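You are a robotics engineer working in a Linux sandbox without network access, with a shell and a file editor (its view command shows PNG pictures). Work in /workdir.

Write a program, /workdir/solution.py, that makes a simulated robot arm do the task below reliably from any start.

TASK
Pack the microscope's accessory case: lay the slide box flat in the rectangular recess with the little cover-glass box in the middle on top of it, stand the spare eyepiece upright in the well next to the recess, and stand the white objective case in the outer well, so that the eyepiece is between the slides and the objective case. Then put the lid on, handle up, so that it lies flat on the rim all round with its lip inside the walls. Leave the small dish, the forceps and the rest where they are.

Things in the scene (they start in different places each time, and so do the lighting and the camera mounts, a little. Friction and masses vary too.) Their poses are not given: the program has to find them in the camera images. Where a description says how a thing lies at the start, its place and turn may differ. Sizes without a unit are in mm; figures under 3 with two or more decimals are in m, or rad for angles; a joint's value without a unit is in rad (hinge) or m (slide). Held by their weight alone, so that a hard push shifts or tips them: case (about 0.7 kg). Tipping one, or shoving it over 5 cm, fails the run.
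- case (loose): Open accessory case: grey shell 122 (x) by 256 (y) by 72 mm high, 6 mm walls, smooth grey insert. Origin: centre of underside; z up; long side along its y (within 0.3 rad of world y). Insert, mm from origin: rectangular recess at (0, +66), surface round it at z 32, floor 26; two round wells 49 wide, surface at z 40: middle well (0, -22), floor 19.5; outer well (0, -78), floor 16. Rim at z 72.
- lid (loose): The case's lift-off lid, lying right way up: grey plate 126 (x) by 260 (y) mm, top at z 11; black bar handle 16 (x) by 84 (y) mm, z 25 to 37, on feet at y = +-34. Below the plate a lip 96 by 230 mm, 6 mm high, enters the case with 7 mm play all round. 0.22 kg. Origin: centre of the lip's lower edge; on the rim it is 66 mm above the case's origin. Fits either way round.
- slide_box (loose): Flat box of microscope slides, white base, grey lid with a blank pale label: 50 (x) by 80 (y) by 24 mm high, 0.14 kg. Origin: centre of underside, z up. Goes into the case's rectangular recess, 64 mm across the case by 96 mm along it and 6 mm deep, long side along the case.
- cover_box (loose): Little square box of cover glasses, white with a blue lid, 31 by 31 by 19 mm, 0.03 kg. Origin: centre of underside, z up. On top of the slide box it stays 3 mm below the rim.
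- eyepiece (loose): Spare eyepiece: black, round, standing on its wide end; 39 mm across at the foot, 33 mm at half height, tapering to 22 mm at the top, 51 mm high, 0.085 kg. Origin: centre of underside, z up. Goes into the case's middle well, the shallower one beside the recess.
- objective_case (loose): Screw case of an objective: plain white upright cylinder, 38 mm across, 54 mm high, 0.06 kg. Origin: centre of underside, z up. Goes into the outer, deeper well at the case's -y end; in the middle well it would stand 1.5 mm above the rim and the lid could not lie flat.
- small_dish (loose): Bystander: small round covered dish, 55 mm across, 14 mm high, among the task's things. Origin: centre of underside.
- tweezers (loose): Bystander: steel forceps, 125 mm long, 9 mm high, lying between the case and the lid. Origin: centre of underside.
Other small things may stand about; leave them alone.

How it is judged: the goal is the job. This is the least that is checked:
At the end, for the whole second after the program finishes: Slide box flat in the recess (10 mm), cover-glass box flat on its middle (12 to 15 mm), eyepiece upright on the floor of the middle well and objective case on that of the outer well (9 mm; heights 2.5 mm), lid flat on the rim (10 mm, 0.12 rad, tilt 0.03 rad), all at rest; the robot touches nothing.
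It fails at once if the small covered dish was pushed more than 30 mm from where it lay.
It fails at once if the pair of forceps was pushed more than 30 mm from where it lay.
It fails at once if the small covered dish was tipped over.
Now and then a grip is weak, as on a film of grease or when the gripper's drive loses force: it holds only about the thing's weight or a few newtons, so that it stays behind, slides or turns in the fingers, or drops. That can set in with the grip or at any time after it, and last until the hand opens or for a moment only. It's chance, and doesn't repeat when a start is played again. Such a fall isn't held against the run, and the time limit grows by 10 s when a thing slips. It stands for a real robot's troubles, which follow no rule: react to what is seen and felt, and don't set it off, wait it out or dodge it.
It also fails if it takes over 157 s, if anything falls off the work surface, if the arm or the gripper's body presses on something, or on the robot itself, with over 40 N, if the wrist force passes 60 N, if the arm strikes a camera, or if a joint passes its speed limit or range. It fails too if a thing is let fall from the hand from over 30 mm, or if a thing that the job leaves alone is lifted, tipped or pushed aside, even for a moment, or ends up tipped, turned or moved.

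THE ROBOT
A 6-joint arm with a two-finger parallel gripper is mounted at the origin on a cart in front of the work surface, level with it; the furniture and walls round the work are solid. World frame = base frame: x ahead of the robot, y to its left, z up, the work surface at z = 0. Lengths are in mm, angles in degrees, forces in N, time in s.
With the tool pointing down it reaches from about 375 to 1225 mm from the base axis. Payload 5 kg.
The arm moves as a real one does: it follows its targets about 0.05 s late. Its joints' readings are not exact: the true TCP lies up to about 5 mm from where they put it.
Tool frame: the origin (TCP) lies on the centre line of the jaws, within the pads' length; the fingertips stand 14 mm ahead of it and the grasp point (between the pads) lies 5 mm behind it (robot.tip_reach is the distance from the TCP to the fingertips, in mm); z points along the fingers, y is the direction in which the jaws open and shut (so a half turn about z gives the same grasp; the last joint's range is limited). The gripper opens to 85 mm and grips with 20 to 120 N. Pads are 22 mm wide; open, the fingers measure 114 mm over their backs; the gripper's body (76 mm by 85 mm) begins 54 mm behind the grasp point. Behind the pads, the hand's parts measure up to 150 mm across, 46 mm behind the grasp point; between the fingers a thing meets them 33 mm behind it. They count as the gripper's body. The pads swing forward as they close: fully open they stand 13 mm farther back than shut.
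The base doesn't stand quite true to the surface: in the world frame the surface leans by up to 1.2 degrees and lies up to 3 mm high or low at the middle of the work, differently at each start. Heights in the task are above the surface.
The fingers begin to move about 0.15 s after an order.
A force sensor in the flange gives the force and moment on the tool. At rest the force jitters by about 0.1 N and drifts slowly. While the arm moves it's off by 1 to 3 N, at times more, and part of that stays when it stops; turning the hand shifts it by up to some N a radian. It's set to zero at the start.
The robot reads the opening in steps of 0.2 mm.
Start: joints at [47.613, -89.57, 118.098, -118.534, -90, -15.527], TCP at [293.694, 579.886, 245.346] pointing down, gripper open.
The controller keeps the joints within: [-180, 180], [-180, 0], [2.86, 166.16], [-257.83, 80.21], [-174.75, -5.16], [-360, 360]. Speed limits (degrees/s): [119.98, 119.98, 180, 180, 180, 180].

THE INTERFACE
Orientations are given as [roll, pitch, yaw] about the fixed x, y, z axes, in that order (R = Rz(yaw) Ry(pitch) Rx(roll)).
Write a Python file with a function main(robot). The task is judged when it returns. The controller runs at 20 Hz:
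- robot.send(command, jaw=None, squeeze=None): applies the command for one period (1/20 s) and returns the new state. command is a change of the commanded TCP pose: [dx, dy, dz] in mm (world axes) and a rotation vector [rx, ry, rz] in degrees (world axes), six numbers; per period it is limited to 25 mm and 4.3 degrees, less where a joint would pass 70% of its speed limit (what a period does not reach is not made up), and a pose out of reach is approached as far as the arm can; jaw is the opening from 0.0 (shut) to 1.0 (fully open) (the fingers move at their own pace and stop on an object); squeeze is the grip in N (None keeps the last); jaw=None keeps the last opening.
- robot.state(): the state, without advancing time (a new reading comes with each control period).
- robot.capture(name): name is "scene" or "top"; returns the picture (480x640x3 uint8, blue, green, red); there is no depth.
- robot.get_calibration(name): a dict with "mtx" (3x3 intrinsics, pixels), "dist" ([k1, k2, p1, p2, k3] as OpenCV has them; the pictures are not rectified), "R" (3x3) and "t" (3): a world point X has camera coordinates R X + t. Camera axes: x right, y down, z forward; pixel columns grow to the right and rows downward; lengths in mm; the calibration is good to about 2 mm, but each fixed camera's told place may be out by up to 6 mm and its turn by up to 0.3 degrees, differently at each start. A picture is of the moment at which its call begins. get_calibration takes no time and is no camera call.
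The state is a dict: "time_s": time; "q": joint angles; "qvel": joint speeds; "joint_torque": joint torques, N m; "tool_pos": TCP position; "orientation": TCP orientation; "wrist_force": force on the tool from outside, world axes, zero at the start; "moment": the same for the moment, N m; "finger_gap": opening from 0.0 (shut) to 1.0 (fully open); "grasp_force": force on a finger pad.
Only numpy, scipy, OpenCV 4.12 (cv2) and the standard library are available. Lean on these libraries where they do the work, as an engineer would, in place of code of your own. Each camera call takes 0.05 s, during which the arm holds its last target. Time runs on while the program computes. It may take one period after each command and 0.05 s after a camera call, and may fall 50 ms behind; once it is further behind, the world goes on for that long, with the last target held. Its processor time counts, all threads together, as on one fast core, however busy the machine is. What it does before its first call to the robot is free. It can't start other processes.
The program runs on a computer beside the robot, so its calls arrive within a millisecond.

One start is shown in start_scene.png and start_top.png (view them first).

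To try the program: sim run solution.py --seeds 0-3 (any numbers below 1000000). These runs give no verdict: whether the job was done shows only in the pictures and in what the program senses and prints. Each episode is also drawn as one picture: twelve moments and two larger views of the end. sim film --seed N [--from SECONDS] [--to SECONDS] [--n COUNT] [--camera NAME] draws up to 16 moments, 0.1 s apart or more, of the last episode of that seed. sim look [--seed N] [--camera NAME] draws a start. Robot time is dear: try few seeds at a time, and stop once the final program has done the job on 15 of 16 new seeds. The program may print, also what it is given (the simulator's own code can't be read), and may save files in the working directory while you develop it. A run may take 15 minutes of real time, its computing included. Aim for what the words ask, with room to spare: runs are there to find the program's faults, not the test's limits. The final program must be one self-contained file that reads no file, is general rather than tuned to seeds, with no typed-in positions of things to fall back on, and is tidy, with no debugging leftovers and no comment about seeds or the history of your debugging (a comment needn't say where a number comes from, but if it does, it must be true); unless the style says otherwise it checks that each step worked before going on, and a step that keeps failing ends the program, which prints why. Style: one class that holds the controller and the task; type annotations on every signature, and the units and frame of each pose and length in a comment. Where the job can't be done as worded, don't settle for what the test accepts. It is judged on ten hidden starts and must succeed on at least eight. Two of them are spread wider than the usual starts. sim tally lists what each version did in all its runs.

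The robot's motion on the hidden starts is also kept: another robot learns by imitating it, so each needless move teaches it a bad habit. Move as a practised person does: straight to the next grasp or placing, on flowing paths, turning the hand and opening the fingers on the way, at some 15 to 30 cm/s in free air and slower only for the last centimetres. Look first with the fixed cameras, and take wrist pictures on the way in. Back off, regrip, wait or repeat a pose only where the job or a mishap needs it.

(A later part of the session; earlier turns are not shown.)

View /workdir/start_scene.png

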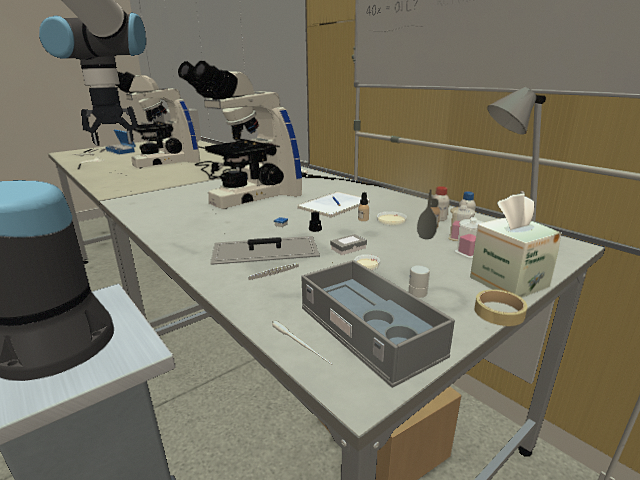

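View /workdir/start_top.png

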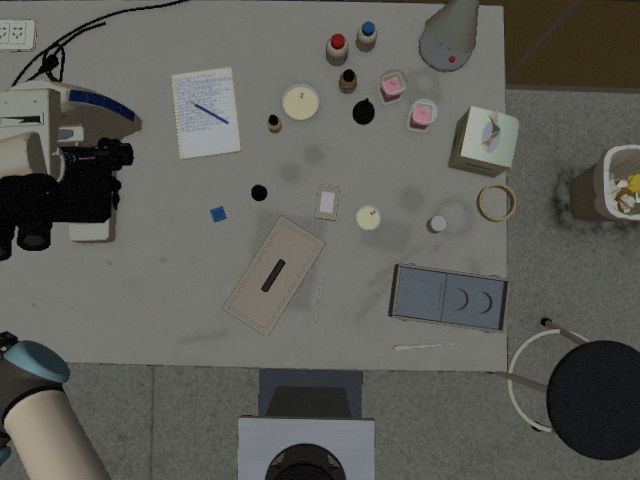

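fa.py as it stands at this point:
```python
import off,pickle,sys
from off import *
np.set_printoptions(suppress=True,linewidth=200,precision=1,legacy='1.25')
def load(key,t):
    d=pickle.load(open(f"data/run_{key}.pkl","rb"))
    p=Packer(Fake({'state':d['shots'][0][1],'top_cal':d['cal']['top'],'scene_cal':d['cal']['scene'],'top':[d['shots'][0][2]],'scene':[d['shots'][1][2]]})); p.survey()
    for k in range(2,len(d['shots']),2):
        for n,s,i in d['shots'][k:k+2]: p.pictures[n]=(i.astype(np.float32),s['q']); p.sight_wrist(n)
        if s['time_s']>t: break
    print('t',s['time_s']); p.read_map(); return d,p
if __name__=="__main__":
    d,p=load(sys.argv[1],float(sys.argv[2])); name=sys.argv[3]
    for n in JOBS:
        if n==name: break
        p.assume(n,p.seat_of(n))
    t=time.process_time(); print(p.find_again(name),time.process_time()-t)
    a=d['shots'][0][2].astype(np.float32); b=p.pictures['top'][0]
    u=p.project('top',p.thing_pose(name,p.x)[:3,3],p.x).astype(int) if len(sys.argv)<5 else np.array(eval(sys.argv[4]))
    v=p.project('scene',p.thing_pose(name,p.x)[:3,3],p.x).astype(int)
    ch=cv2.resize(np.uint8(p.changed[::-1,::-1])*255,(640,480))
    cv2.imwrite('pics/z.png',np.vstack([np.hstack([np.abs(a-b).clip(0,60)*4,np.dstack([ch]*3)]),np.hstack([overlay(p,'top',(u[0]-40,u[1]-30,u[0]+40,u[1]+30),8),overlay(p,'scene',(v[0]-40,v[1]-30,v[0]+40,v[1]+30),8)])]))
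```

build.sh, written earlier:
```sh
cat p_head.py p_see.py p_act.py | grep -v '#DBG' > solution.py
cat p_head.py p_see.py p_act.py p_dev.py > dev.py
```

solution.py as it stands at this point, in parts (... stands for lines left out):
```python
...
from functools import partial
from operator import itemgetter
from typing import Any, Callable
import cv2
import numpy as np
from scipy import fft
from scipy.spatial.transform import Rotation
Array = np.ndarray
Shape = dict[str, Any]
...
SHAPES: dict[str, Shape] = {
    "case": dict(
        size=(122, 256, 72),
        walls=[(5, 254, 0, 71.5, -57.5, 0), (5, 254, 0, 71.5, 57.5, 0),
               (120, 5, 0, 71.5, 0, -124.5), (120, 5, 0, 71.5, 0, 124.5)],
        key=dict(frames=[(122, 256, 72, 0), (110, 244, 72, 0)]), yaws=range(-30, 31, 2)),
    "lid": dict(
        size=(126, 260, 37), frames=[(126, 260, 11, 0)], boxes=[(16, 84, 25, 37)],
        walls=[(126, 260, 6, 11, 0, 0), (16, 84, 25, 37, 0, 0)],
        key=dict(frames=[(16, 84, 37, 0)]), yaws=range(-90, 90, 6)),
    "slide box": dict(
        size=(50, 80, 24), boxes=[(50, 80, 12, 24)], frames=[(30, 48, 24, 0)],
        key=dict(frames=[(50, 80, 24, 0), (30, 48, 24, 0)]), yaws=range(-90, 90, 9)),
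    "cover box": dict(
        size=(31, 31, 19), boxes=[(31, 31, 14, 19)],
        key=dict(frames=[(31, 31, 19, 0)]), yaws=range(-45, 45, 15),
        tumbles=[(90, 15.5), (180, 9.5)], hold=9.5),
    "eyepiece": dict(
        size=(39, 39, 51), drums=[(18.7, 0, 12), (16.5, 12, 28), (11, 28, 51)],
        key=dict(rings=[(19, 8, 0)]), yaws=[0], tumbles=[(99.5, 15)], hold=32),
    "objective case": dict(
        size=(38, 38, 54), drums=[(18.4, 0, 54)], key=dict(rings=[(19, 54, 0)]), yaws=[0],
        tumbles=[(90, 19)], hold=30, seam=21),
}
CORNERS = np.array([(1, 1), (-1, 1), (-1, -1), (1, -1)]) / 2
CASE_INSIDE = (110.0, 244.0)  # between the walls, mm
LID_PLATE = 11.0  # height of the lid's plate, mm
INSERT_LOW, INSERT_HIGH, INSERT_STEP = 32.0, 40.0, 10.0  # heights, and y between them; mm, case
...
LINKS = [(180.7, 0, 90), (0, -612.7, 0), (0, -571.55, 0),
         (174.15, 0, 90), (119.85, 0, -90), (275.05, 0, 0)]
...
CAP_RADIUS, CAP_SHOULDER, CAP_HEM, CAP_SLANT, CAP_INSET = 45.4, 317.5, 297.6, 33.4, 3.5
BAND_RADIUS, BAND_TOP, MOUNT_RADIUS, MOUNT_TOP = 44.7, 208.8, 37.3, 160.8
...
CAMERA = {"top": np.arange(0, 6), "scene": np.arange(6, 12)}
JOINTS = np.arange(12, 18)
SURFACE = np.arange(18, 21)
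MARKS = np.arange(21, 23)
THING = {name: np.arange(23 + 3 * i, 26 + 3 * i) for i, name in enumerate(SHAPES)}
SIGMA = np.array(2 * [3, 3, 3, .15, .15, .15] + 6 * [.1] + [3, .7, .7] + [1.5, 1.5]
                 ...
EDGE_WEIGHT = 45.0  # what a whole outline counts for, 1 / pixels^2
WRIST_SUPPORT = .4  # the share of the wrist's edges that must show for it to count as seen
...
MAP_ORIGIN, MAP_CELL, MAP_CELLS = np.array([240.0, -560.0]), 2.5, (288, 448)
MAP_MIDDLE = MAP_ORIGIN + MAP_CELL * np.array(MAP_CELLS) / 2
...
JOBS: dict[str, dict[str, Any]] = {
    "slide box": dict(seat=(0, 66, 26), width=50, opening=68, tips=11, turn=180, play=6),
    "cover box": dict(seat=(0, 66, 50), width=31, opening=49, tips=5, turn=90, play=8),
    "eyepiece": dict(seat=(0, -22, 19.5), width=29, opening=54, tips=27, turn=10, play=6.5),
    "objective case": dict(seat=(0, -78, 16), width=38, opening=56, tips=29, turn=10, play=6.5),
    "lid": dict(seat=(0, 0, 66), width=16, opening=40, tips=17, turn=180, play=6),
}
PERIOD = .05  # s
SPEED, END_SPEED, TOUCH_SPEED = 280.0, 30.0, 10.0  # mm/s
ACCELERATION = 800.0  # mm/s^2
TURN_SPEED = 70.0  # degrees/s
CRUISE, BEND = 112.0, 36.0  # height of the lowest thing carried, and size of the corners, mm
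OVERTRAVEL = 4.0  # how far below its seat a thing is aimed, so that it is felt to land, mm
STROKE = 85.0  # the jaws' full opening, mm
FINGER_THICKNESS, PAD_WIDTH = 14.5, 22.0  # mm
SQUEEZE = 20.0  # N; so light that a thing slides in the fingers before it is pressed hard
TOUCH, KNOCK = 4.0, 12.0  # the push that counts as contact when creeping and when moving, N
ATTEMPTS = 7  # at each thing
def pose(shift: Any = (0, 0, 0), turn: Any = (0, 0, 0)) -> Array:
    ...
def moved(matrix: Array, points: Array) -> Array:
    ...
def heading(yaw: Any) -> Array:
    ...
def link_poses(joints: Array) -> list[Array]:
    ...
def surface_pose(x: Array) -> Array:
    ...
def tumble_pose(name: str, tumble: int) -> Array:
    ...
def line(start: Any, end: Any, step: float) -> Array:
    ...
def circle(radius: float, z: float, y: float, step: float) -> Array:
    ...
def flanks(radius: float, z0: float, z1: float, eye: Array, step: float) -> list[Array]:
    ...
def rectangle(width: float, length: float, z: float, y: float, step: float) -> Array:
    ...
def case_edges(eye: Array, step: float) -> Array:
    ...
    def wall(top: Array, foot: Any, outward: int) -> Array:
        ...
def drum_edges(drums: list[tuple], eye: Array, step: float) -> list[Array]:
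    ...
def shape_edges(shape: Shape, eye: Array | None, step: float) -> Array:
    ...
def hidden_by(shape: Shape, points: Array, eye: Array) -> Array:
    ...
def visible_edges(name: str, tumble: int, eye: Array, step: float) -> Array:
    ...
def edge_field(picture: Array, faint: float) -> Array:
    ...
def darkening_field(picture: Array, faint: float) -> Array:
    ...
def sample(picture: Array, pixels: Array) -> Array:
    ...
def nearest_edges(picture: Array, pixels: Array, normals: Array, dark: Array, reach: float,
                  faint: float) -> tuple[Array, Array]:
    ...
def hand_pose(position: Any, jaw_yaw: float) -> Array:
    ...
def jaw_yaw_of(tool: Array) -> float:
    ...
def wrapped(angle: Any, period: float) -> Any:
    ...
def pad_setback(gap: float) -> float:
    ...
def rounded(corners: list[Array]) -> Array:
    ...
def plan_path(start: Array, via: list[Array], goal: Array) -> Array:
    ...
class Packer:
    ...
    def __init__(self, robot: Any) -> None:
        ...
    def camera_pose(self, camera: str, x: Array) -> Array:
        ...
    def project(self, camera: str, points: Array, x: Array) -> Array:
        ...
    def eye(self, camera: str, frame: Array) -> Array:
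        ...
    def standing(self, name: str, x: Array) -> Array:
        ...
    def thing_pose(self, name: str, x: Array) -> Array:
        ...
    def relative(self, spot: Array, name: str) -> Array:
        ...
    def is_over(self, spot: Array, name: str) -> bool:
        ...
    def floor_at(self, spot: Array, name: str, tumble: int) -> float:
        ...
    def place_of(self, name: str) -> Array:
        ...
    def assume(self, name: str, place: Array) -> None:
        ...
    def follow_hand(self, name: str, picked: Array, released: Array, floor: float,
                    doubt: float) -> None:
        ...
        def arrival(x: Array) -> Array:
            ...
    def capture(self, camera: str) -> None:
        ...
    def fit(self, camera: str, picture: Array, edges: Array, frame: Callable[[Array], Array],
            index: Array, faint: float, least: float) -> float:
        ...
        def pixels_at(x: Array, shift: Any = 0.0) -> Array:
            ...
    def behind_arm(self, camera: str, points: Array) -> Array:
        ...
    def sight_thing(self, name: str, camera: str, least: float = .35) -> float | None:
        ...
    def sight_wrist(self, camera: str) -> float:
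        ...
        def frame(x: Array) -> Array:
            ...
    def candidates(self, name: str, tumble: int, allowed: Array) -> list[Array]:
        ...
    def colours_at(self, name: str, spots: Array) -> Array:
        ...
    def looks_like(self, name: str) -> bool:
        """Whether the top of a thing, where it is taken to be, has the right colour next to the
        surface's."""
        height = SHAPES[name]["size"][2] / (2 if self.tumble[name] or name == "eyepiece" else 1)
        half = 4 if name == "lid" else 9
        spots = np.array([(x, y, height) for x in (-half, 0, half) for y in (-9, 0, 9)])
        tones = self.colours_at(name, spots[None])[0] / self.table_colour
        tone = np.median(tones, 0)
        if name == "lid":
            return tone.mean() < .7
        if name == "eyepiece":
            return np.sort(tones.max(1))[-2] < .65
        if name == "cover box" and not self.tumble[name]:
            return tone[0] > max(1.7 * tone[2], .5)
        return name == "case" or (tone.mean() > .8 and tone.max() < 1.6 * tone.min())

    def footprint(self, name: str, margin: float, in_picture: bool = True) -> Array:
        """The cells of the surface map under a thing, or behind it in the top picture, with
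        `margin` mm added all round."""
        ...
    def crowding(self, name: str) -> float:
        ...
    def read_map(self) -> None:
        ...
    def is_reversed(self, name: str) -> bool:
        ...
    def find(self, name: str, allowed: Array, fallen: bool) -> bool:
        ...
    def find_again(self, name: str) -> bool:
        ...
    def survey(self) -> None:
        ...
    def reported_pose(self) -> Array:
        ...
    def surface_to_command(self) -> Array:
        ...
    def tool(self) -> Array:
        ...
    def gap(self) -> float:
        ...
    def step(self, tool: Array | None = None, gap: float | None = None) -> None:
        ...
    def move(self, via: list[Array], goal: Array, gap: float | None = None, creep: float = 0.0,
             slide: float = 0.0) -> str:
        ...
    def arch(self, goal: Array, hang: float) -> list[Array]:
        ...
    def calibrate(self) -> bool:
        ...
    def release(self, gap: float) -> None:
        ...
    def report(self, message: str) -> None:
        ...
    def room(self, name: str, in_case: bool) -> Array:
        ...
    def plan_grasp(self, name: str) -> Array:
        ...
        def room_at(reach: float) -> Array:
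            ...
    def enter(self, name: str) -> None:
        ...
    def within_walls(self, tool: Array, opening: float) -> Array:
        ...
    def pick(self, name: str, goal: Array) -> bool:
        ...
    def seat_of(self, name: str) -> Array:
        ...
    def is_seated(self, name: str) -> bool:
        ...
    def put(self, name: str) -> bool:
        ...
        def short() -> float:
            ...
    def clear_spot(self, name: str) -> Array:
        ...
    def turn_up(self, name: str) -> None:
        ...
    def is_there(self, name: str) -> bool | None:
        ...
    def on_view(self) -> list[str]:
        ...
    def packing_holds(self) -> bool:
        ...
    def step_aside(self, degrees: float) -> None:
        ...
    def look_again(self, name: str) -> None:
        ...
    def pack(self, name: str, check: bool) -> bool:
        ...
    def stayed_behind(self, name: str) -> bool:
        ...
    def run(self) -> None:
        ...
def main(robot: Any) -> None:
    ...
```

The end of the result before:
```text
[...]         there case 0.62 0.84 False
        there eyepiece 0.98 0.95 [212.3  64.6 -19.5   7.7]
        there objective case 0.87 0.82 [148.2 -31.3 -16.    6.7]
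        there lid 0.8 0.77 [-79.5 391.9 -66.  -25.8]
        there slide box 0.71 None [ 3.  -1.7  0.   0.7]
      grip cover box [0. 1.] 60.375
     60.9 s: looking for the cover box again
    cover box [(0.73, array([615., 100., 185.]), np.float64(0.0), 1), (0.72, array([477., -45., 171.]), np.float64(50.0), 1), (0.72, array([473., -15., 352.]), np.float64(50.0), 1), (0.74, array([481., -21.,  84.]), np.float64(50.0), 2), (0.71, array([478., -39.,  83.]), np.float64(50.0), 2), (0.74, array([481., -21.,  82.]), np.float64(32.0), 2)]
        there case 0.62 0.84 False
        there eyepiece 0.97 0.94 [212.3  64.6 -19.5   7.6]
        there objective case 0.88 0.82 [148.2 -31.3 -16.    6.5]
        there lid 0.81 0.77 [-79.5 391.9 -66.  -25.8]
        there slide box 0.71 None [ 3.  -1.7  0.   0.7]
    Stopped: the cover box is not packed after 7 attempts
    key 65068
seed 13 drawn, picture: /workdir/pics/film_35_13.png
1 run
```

```bash
cd /workdir; cat > cv.py <<'E'
from fa import *
d=pickle.load(open("data/run_65068.pkl","rb"))
print([(round(s['time_s'],1),n) for n,s,i in d['shots']])
rows=[]
for t,spot in ((14,(538,-313,10)),(14,(480,-24,50)),(37,(612,100,15)),(45,(615,100,15))):
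    d,p=load(65068,t); r=[]
    for c in ('top','scene'):
        u=p.project(c,moved(surface_pose(p.x),np.array(spot,float)),p.x).astype(int)
        r.append(cv2.resize(p.pictures[c][0][u[1]-30:u[1]+30,u[0]-30:u[0]+30],None,fx=6,fy=6,interpolation=cv2.INTER_CUBIC))
    rows.append(np.vstack(r))
cv2.imwrite('pics/z.png',np.hstack(rows))
E
OMP_NUM_THREADS=1 python3 cv.py
```

View /workdir/pics/z.png

```text
[(0.0, 'top'), (0.1, 'scene'), (3.5, 'top'), (3.6, 'scene'), (4.2, 'top'), (4.3, 'scene'), (7.2, 'top'), (7.2, 'scene'), (9.8, 'top'), (9.8, 'scene'), (12.0, 'top'), (12.0, 'scene'), (15.3, 'top'), (15.4, 'scene'), (19.6, 'top'), (19.7, 'scene'), (20.2, 'top'), (20.3, 'scene'), (22.2, 'top'), (22.3, 'scene'), (24.7, 'top'), (24.8, 'scene'), (29.4, 'top'), (29.4, 'scene'), (31.9, 'top'), (32.0, 'scene'), (35.6, 'top'), (35.7, 'scene'), (38.2, 'top'), (38.3, 'scene'), (42.6, 'top'), (42.7, 'scene'), (43.2, 'top'), (43.3, 'scene'), (45.2, 'top'), (45.3, 'scene'), (48.7, 'top'), (48.8, 'scene'), (49.3, 'top'), (49.4, 'scene'), (51.2, 'top'), (51.3, 'scene'), (54.3, 'top'), (54.3, 'scene')]
t 15.3583
t 15.3583
t 38.2583
t 45.2667
[ WARN:0@2.003] global loadsave.cpp:1063 imwrite_ Unsupported depth image for selected encoder is fallbacked to CV_8U.
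```

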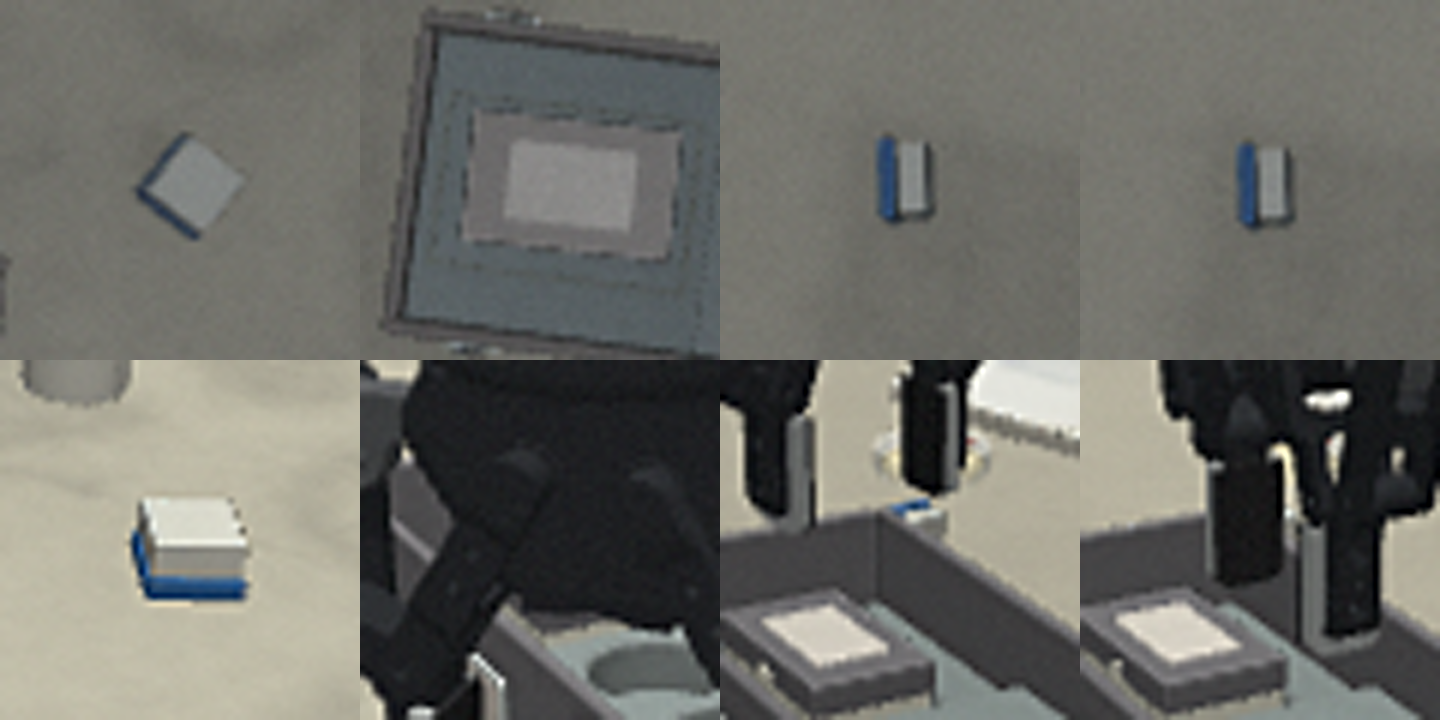

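```bash
cd /workdir; python3 - <<'E'
s=open('p_see.py').read()
s=s.replace('''            return tone[0] > max(1.7 * tone[2], .5)
''','''            return tone[0] > max(1.7 * tone[2], .5)
        if name == "cover box" and self.rest[name]:  # but for its lid it is like the slides' label
            rim = self.colours_at(name, rectangle(31, 31, 17, 0, 4)[None, :, :3])[0]
            if (rim[:, 0] < 1.4 * rim[:, 2]).all():
                return False
''')
open('p_see.py','w').write(s)
E
sh build.sh; awk 'length>100' solution.py; cat > t.py <<'E'
from fa import *
for t in (14,21,37,45):
    d,p=load(65068,t); p.assume('slide box',p.seat_of('slide box')+(2.7,-2,0,0))
    print(p.find_again('cover box'),p.place_of('cover box'),p.tumble['cover box'], p.standing('cover box',p.x)[:3,2])
E
OMP_NUM_THREADS=1 python3 t.py; (cat dev.py; echo "DROPS={'lid':.85}; TIP={'cover box':72}") > drop.py; sim run drop.py --seeds 13
```

```text
t 15.3583
cover box [(0.5, array([ 540., -313.,  238.]), 0.0, 1), (0.6, array([ 535., -310.,  226.]), 0.0, 1), (0.76, array([ 539., -313.,   47.]), 0.0, 2)]
True [ 539.3 -313.1    0.    47.1] 2 [-0.  0. -1.]
t 22.3
cover box [(0.5, array([ 540., -313.,  238.]), 0.0, 1), (0.76, array([ 539., -313.,   48.]), 0.0, 2)]
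True [ 539.  -313.     0.    47.5] 2 [-0.  0. -1.]
t 38.2583
cover box [(0.73, array([615., 100., 185.]), 0.0, 1), (0.43, array([614.,  95.,  89.]), 0.0, 2)]
True [615.2 100.2   0.  365.3] 1 [-0.1  1.   0. ]
t 45.2667
cover box [(0.75, array([615., 100., 186.]), 0.0, 1), (0.44, array([614.,  95.,  88.]), 0.0, 2)]
True [615.3 100.2   0.  365.7] 1 [-0.1  1.   0. ]
seed 13: ran (75.38 s, 1.13 s of it while the program computed)
  peaks (forces smoothed over 0.04 s; joint_speed as a share of its limit): {'wrist_N': 16.14, 'joint_speed': 0.56}
  printed:
      grip slide box [49.3 22.1] 4.5083
    slide box touched gap 49.3 short 1.4  7.1083
      7.4 s: the slide box is set down
      grip cover box [30.4 21.3] 10.0583
        there slide box 0.81 0.84 [ 2.7 -1.9  0.   0.3]
    TIPPED cover box
        there cover box None None [  77.7 -275.   -50.    39.9]
     13.0 s: looking for the cover box again
    cover box [(0.58, array([ 542., -309.,  134.]), np.float64(0.0), 1), (0.54, array([ 541., -307.,  314.]), np.float64(0.0), 1), (0.74, array([ 538., -313.,   47.]), np.float64(0.0), 2)]
        there case 0.63 None False
        there eyepiece 0.97 0.7 [212.2  64.7 -19.5   8.1]
        there objective case 0.86 0.83 [148.1 -31.  -16.    8. ]
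        there lid 0.81 0.63 [-79.5 392.  -66.  -25.9]
        there slide box 0.81 None [ 2.7 -1.8  0.   0.5]
      grip cover box [30.4 21.1] 18.6083
      turn_up 0 touched -1.8 30.4367681498829 [612.5 100. ]
      grip cover box [30.4 25.8] 25.8083
      turn_up 45 touched 0.5 30.4367681498829 [612.5 100. ]
     29.5 s: looking for the cover box again
    cover box [(0.79, array([614., 100., 181.]), np.float64(0.0), 1), (0.61, array([613., 105.,  97.]), np.float64(0.0), 2)]
        there case None 0.83 False
        there eyepiece 0.96 0.94 [212.1  64.7 -19.5   8. ]
        there objective case 0.86 0.82 [148.1 -31.1 -16.    7.7]
        there lid 0.8 0.76 [-79.6 391.9 -66.  -25.9]
        there slide box 0.82 0.85 [ 2.8 -1.9  0.   0.6]
      grip cover box [30.4 21.6] 34.9417
      turn_up 0 touched -0.7 30.4367681498829 [682.5 100. ]
      grip cover box [30.2 25. ] 40.6417
      turn_up 45 touched 0.5 30.21779859484778 [682.5 100. ]
     44.3 s: looking for the cover box again
    cover box [(0.95, array([683., 100.,   1.]), np.float64(0.0), 0), (0.62, array([680.,  94.,  -3.]), np.float64(0.0), 1), (0.75, array([679.,  99.,  94.]), np.float64(0.0), 1), (0.67, array([686., 100., 271.]), np.float64(0.0), 1), (0.77, array([683., 100.,  89.]), np.float64(0.0), 2)]
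        there case None 0.83 False
        there eyepiece 0.97 0.95 [212.2  64.7 -19.5   7.9]
        there objective case 0.87 0.83 [148.2 -31.1 -16.    7.4]
        there lid 0.81 0.77 [-79.5 391.7 -66.  -25.8]
        there slide box 0.81 0.85 [ 2.8 -1.9  0.   0.6]
      grip cover box [30.4 21.2] 49.6917
    cover box touched gap 30.4 short -0.3  52.0917
     52.3 s: the cover box is set down
      grip eyepiece [28.9 19.4] 54.5917
        there cover box 0.97 0.9 [ 0.8 -0.3  0.   0.1]
    eyepiece touched gap 28.9 short -0.3  57.0417
     57.3 s: the eyepiece is set down
      grip objective case [37. 20.] 59.4417
        there cover box 0.97 0.9 [ 0.7 -0.2  0.   0.1]
        there eyepiece None 0.79 [ 0.7 -0.5  0.  -0. ]
    objective case touched gap 37.0 short -0.6  61.6917
     61.9 s: the objective case is set down
      grip lid [15.5 21.6] 65.2917
        there cover box 0.96 0.91 [ 0.8 -0.2  0.   0.1]
        there eyepiece 0.96 None [ 1.1 -0.4  0.  -0. ]
        there objective case 0.85 None [ 0.8 -0.5  0.  -0. ]
    INJECT lid
    lid LOST 66.6417 [415. 156. 143.]
     66.6 s: the lid has slipped out of the fingers
     67.1 s: looking for the lid again
    lid [(0.72, array([414., 158., -27.]), np.float64(0.0), 0)]
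        there case None 0.84 False
        there cover box None 0.89 [ 0.8 -0.2  0.   0.1]
        there eyepiece None None [ 1.1 -0.4  0.   0. ]
        there objective case 0.86 None [ 0.9 -0.4  0.   0. ]
      grip lid [15.8 20.2] 70.3667
    lid arrived gap 15.5 short -4.0  73.1167
     73.4 s: the lid is set down
        there lid None 0.76 [ 0.1 -0.1  0.   0.3]
     73.9 s: done; mm from their seats: slide box 3.3, cover box 0.8, eyepiece 1.1, objective case 1.0, lid 0.1
    DONE 73.9167
    key 65068
seed 13 drawn, picture: /workdir/pics/film_36_13.png
1 run
```

View /workdir/pics/film_36_13.png

```bash
cd /workdir; python3 - <<'E'
import pickle,numpy as np
np.set_printoptions(suppress=True,precision=1,linewidth=200)
d=pickle.load(open('data/run_65068.pkl','rb'))
for c,j,s,x in d['log']:
    if 69.6<s['time_s']<70.9 or 72.2<s['time_s']<73.5: print(round(s['time_s'],2),np.array(s['tool_pos']),np.array(s['wrist_force']),round(s['finger_gap']*85,1),round(s['grasp_force'],1))
E
```

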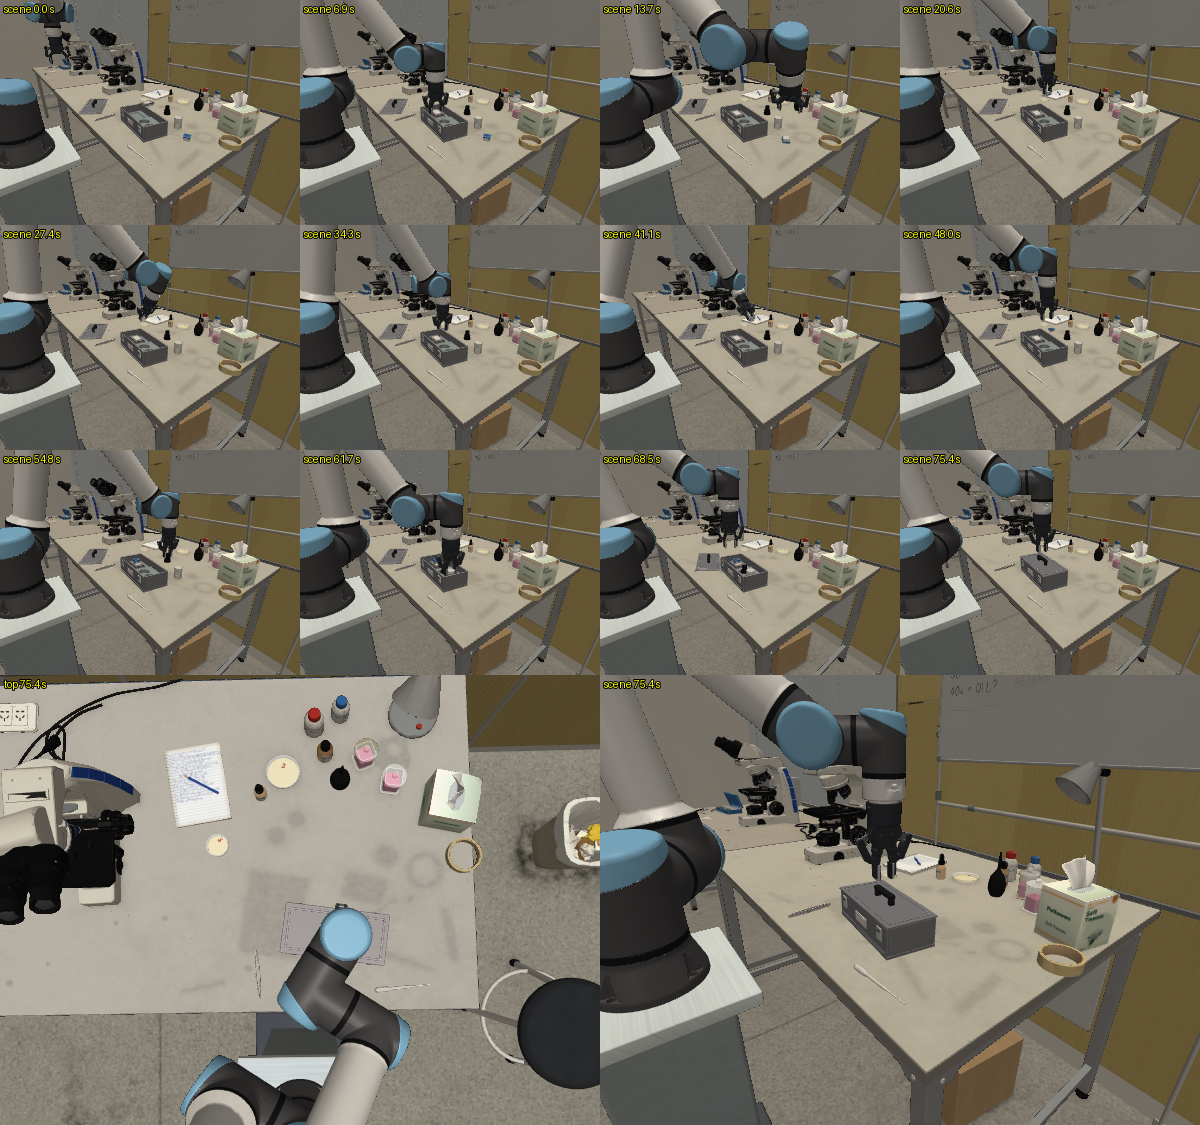

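```text
69.62 [413.6 156.8  76.8] [5.4 0.  1.9] 40.1 0.0
69.67 [413.2 156.8  64.8] [ 5.7 -0.8 -0. ] 40.1 0.0
69.72 [412.7 156.9  54.3] [4.5 0.1 0. ] 40.1 0.0
69.77 [412.5 156.9  46. ] [ 5.6  0.6 -0.8] 40.1 0.0
69.82 [412.3 157.   39.9] [ 5.4 -0.4 -1.1] 40.1 0.0
69.87 [412.3 157.   35.8] [ 5.4 -0.4 -0.2] 40.1 0.0
69.92 [412.2 157.   33.6] [ 5.8 -0.3 -0.2] 40.1 0.0
69.97 [412.3 157.   32.9] [ 5.6 -0.5  0.8] 40.1 0.0
70.02 [412.4 157.   32.5] [ 5.2 -0.9  0.8] 40.1 0.0
70.17 [412.6 157.1  32.6] [ 5.9 -0.8  0.6] 34.2 0.0
70.22 [412.6 157.1  32.7] [ 5.7 -0.9  0.9] 26.7 0.0
70.27 [412.6 157.1  32.7] [ 5.7 -1.   0.8] 19.3 0.0
70.32 [412.7 157.1  32.7] [ 5.1 -1.3  4.8] 15.8 20.2
70.37 [412.7 157.   32.7] [ 4.8 -0.8  4.2] 15.8 20.2
70.42 [412.6 157.   33.2] [ 6.1 -1.  -3. ] 15.5 19.5
70.47 [412.2 157.   35.2] [ 6.  -1.6 -2.9] 15.5 19.7
70.52 [412.1 157.   39.3] [ 6.7 -0.6 -3.9] 15.5 19.7
70.57 [412.2 156.9  45.5] [ 6.8  0.  -5.1] 15.5 19.7
70.62 [412.3 156.9  53.8] [ 6.3  0.1 -6.1] 15.5 19.7
70.67 [412.5 156.8  64.1] [ 6.2 -0.3 -6.3] 15.5 19.7
70.72 [412.7 156.7  76.4] [ 5.2 -0.6 -5.2] 15.5 19.7
70.77 [413.1 156.7  89.8] [ 4.6  0.7 -3. ] 15.5 19.7
70.82 [413.6 156.6 101.7] [ 6.  -0.1 -2.4] 15.5 19.7
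70.87 [413.9 156.3 111.6] [ 5.8  0.4 -1.8] 15.5 19.7
72.22 [465.8 -96.2 120.8] [ 6.5 -1.7 -2.6] 15.5 19.7
72.27 [465.7 -96.5 113.6] [ 6.1 -0.9 -3.5] 15.5 19.7
72.32 [465.4 -96.3 107.4] [ 4.6  0.  -3.8] 15.5 19.6
72.37 [465.1 -96.1 103.2] [ 4.8  1.  -3.7] 15.5 19.6
72.42 [465.1 -96.  100.6] [ 6.4  0.5 -3.5] 15.5 19.7
72.47 [465.1 -96.   99.1] [ 5.6  0.3 -2.9] 15.5 19.7
72.52 [465.2 -96.   98.1] [ 5.6  0.3 -2.8] 15.5 19.7
72.57 [465.2 -96.   97.4] [ 5.9 -0.5 -2.6] 15.5 19.7
72.62 [465.2 -96.   97. ] [ 6.2  0.1 -2.6] 15.5 19.6
72.67 [465.3 -96.1  96.5] [ 5.5 -0.2 -2.5] 15.5 19.5
72.72 [465.3 -96.1  96.1] [ 5.9 -0.  -2.1] 15.5 19.5
72.77 [465.3 -96.1  95.6] [ 5.7  0.3 -1.6] 15.5 19.5
72.82 [465.3 -96.1  95.1] [ 6.   0.1 -1.6] 15.5 19.5
72.87 [465.3 -96.1  94.6] [ 5.9 -0.3 -0.8] 15.5 19.5
72.92 [465.3 -96.1  94.1] [ 5.9  0.2 -0.4] 15.5 19.5
72.97 [465.3 -96.1  93.7] [ 5.3  0.1 -0.5] 15.5 19.5
73.02 [465.3 -96.1  93.2] [5.2 0.2 1.4] 15.5 19.6
73.07 [465.4 -96.1  92.7] [5.5 0.3 0.9] 15.5 19.7
73.12 [465.4 -96.1  92.2] [4.1 0.1 2. ] 15.5 20.0
73.17 [465.4 -96.1  92. ] [4.3 0.4 2.6] 15.5 20.1
73.32 [465.4 -96.1  92.2] [5.3 0.2 0.2] 21.5 0.0
73.37 [465.4 -96.1  92.2] [ 5.4  0.1 -0. ] 27.4 0.0
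73.42 [465.3 -96.1  92.7] [ 5.3  0.2 -0.9] 28.0 0.0
73.47 [465.2 -96.   94.8] [ 6.  -0.5 -1.4] 28.0 0.0
```

```bash
cd /workdir; grep -n "DBG\|print(" solution.py; sim run solution.py --seeds 100-103
```

```text
635:    def footprint(self, name: str, margin: float, in_picture: bool = True) -> Array:
651:        strip = self.footprint(name, 12) & ~self.footprint(name, 6)
709:        allowed = self.changed | (name in self.rest and self.footprint(name, 0))
712:            allowed &= ~self.footprint(other, 0)
824:        print(f"{self.state['time_s']:5.1f} s: {message}")
828:        taken = (~self.footprint("case", -6, False) if in_case else
829:                 self.clutter & ~self.footprint(name, 7))
833:                taken |= self.footprint(other, 0, False)
962:            tall |= self.footprint(other, -25 * (other == "lid"), False)
1094:        print(f"Stopped: {error}")
seed 100: ran (35.78 s, 0.38 s of it while the program computed)
  peaks (forces smoothed over 0.04 s; joint_speed as a share of its limit): {'wrist_N': 16.0, 'joint_speed': 0.54}
  printed:
      7.5 s: the slide box is set down
     16.1 s: the cover box is set down
     22.5 s: the eyepiece is set down
     27.3 s: the objective case is set down
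     33.8 s: the lid is set down
     34.4 s: done; mm from their seats: slide box 0.8, cover box 1.7, eyepiece 0.3, objective case 0.8, lid 1.0
seed 101: ran (37.21 s, 0.36 s of it while the program computed)
  peaks (forces smoothed over 0.04 s; joint_speed as a share of its limit): {'wrist_N': 10.29, 'joint_speed': 0.52}
  printed:
      7.5 s: the slide box is set down
     12.8 s: the cover box is set down
     17.9 s: the eyepiece is set down
     27.8 s: the objective case is set down, after a weak grip
     35.3 s: the lid is set down
     35.8 s: done; mm from their seats: slide box 3.2, cover box 0.8, eyepiece 1.3, objective case 0.9, lid 1.0
seed 102: ran (35.93 s, 0.38 s of it while the program computed)
  peaks (forces smoothed over 0.04 s; joint_speed as a share of its limit): {'wrist_N': 19.43, 'joint_speed': 0.29}
  printed:
      7.0 s: the slide box is set down
     14.5 s: the cover box is set down
     21.2 s: the eyepiece is set down
     26.9 s: the objective case is set down
     34.0 s: the lid is set down
     34.5 s: done; mm from their seats: slide box 0.5, cover box 2.3, eyepiece 0.7, objective case 0.7, lid 0.1
seed 103: ran (38.39 s, 0.49 s of it while the program computed)
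  peaks (forces smoothed over 0.04 s; joint_speed as a share of its limit): {'wrist_N': 22.52, 'joint_speed': 0.42}
  printed:
      7.3 s: the slide box is set down
     14.7 s: the cover box is set down, after a weak grip
     19.4 s: the eyepiece is set down
     25.7 s: the objective case is set down
     29.8 s: the lid has slipped out of the fingers
     30.3 s: looking for the lid again
     36.4 s: the lid is set down
     37.0 s: done; mm from their seats: slide box 5.1, cover box 0.8, eyepiece 0.9, objective case 0.4, lid 0.3
seed 100 drawn, picture: /workdir/pics/film_40_100.png
seed 101 drawn, picture: /workdir/pics/film_40_101.png
seed 102 drawn, picture: /workdir/pics/film_40_102.png
seed 103 drawn, picture: /workdir/pics/film_40_103.png
4 run
```

View /workdir/pics/film_40_103.png

View /workdir/pics/film_40_101.png

```bash
cd /workdir; sim film --seed 103 --from 28 --to 32.5 --n 16 --camera scene; sim tally | tail -3
```

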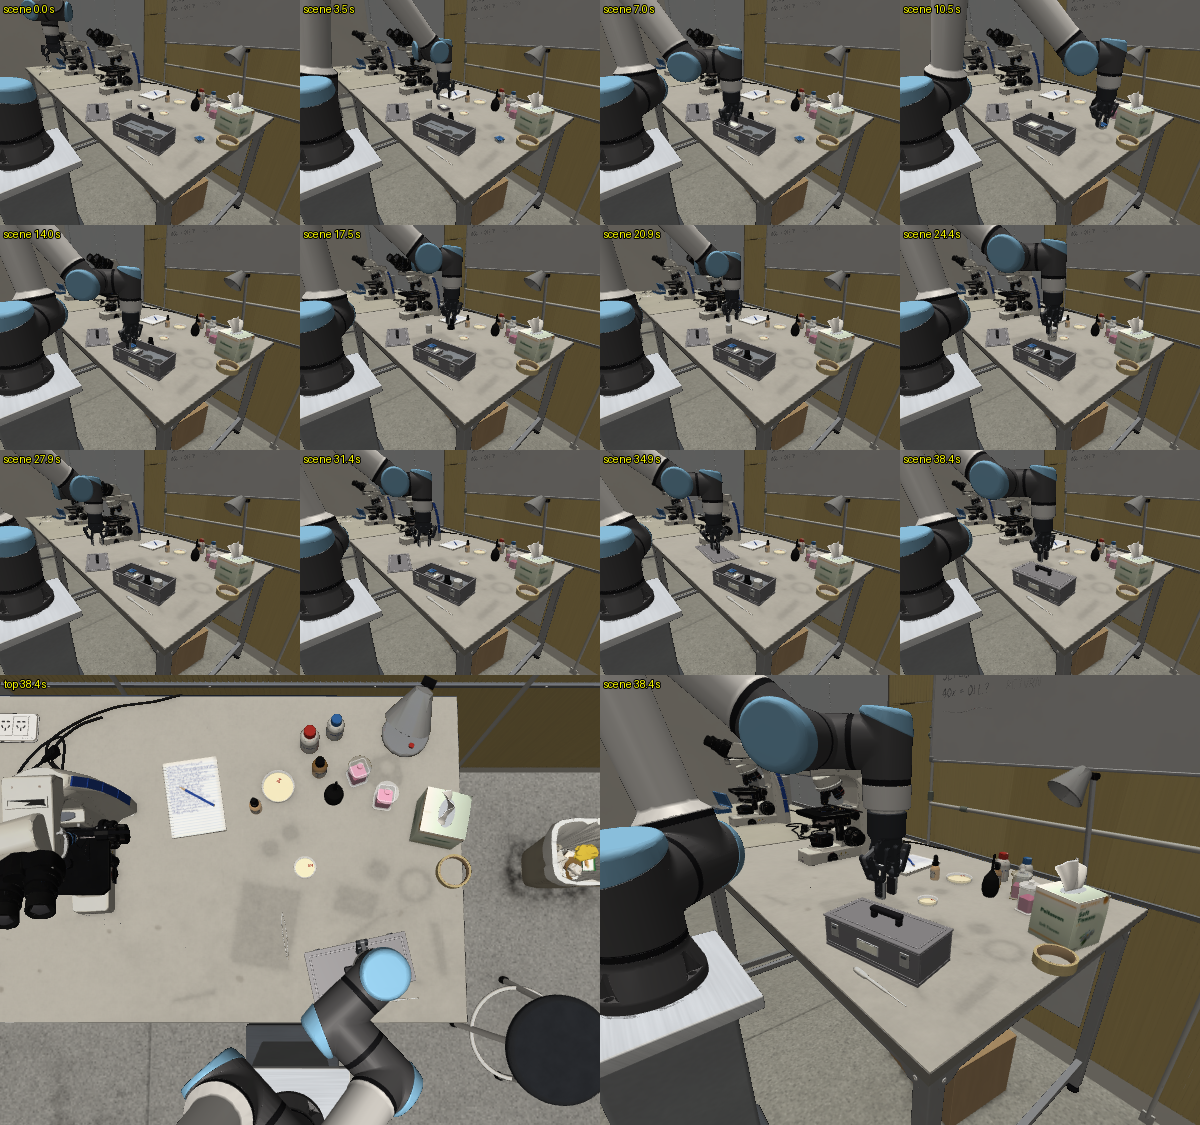

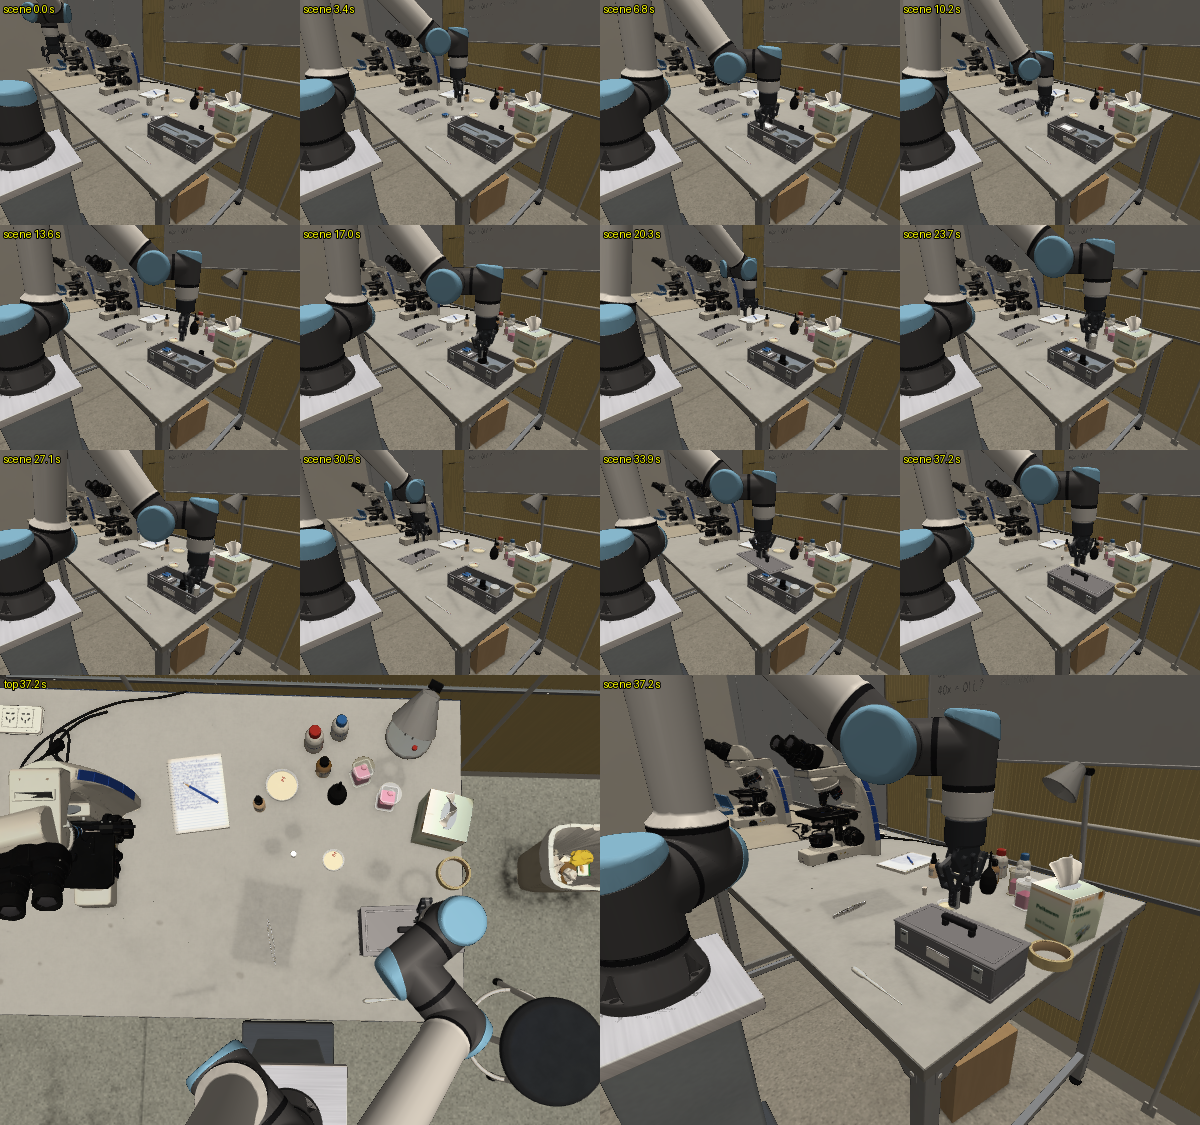

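```text
picture: /workdir/pics/part_2_103.png
version 14, drop.py: 1 runs, on seeds 13; peak wrist force 16 N, highest fall 10 mm, largest shift of a thing to be left alone 0 mm
version 15, drop.py: 1 runs, on seeds 13; peak wrist force 16 N, highest fall 71 mm, largest shift of a thing to be left alone 2 mm
version 16, solution.py as it stands: 4 runs, on seeds 100-103; peak wrist force 22 N, highest fall 58 mm, largest shift of a thing to be left alone 0 mm
```

View /workdir/pics/part_2_103.png

```bash
cd /workdir; sim film --seed 103 --from 9 --to 10.5 --n 2 --camera top;  sim film --seed 103 --from 28 --to 29 --n 2 --camera top
```

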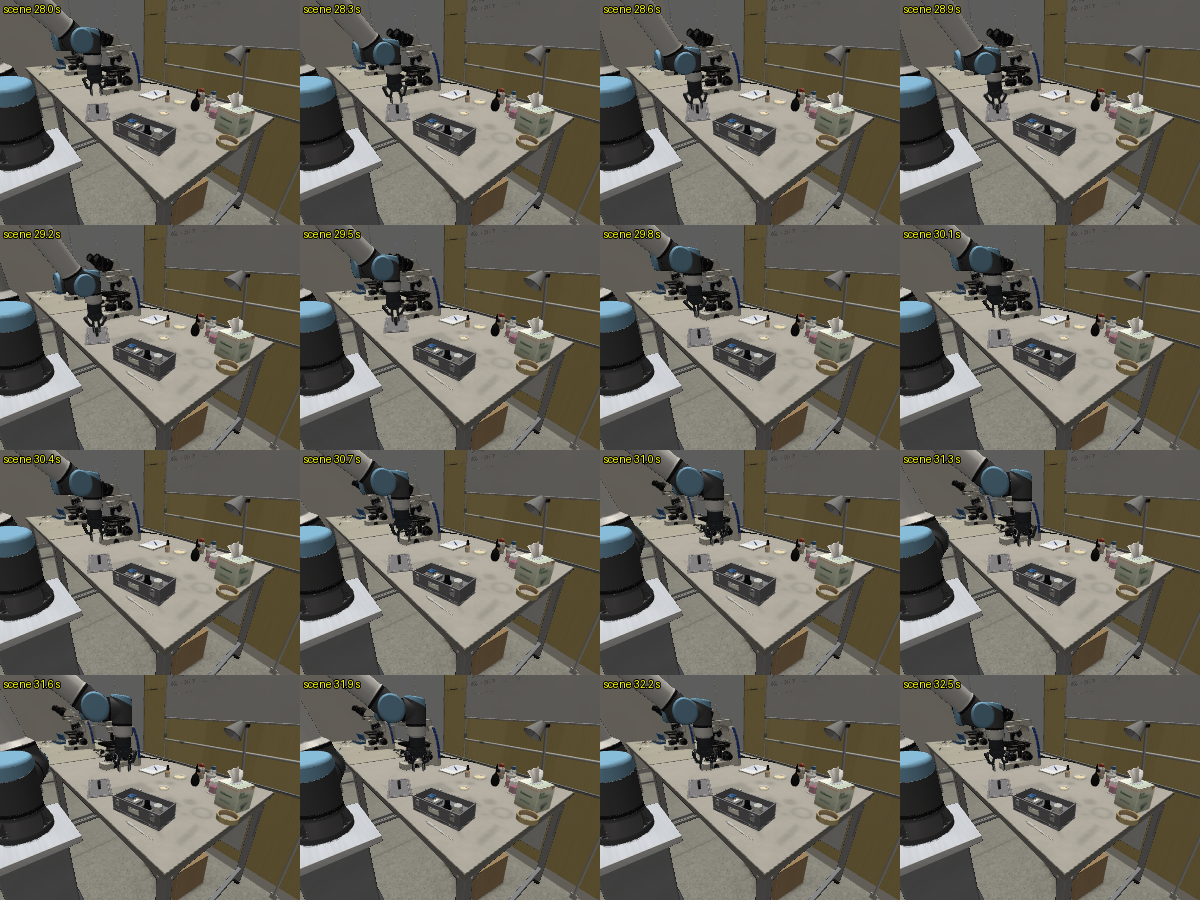

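```text
picture: /workdir/pics/part_3_103.png
picture: /workdir/pics/part_4_103.png
```

View /workdir/pics/part_4_103.png

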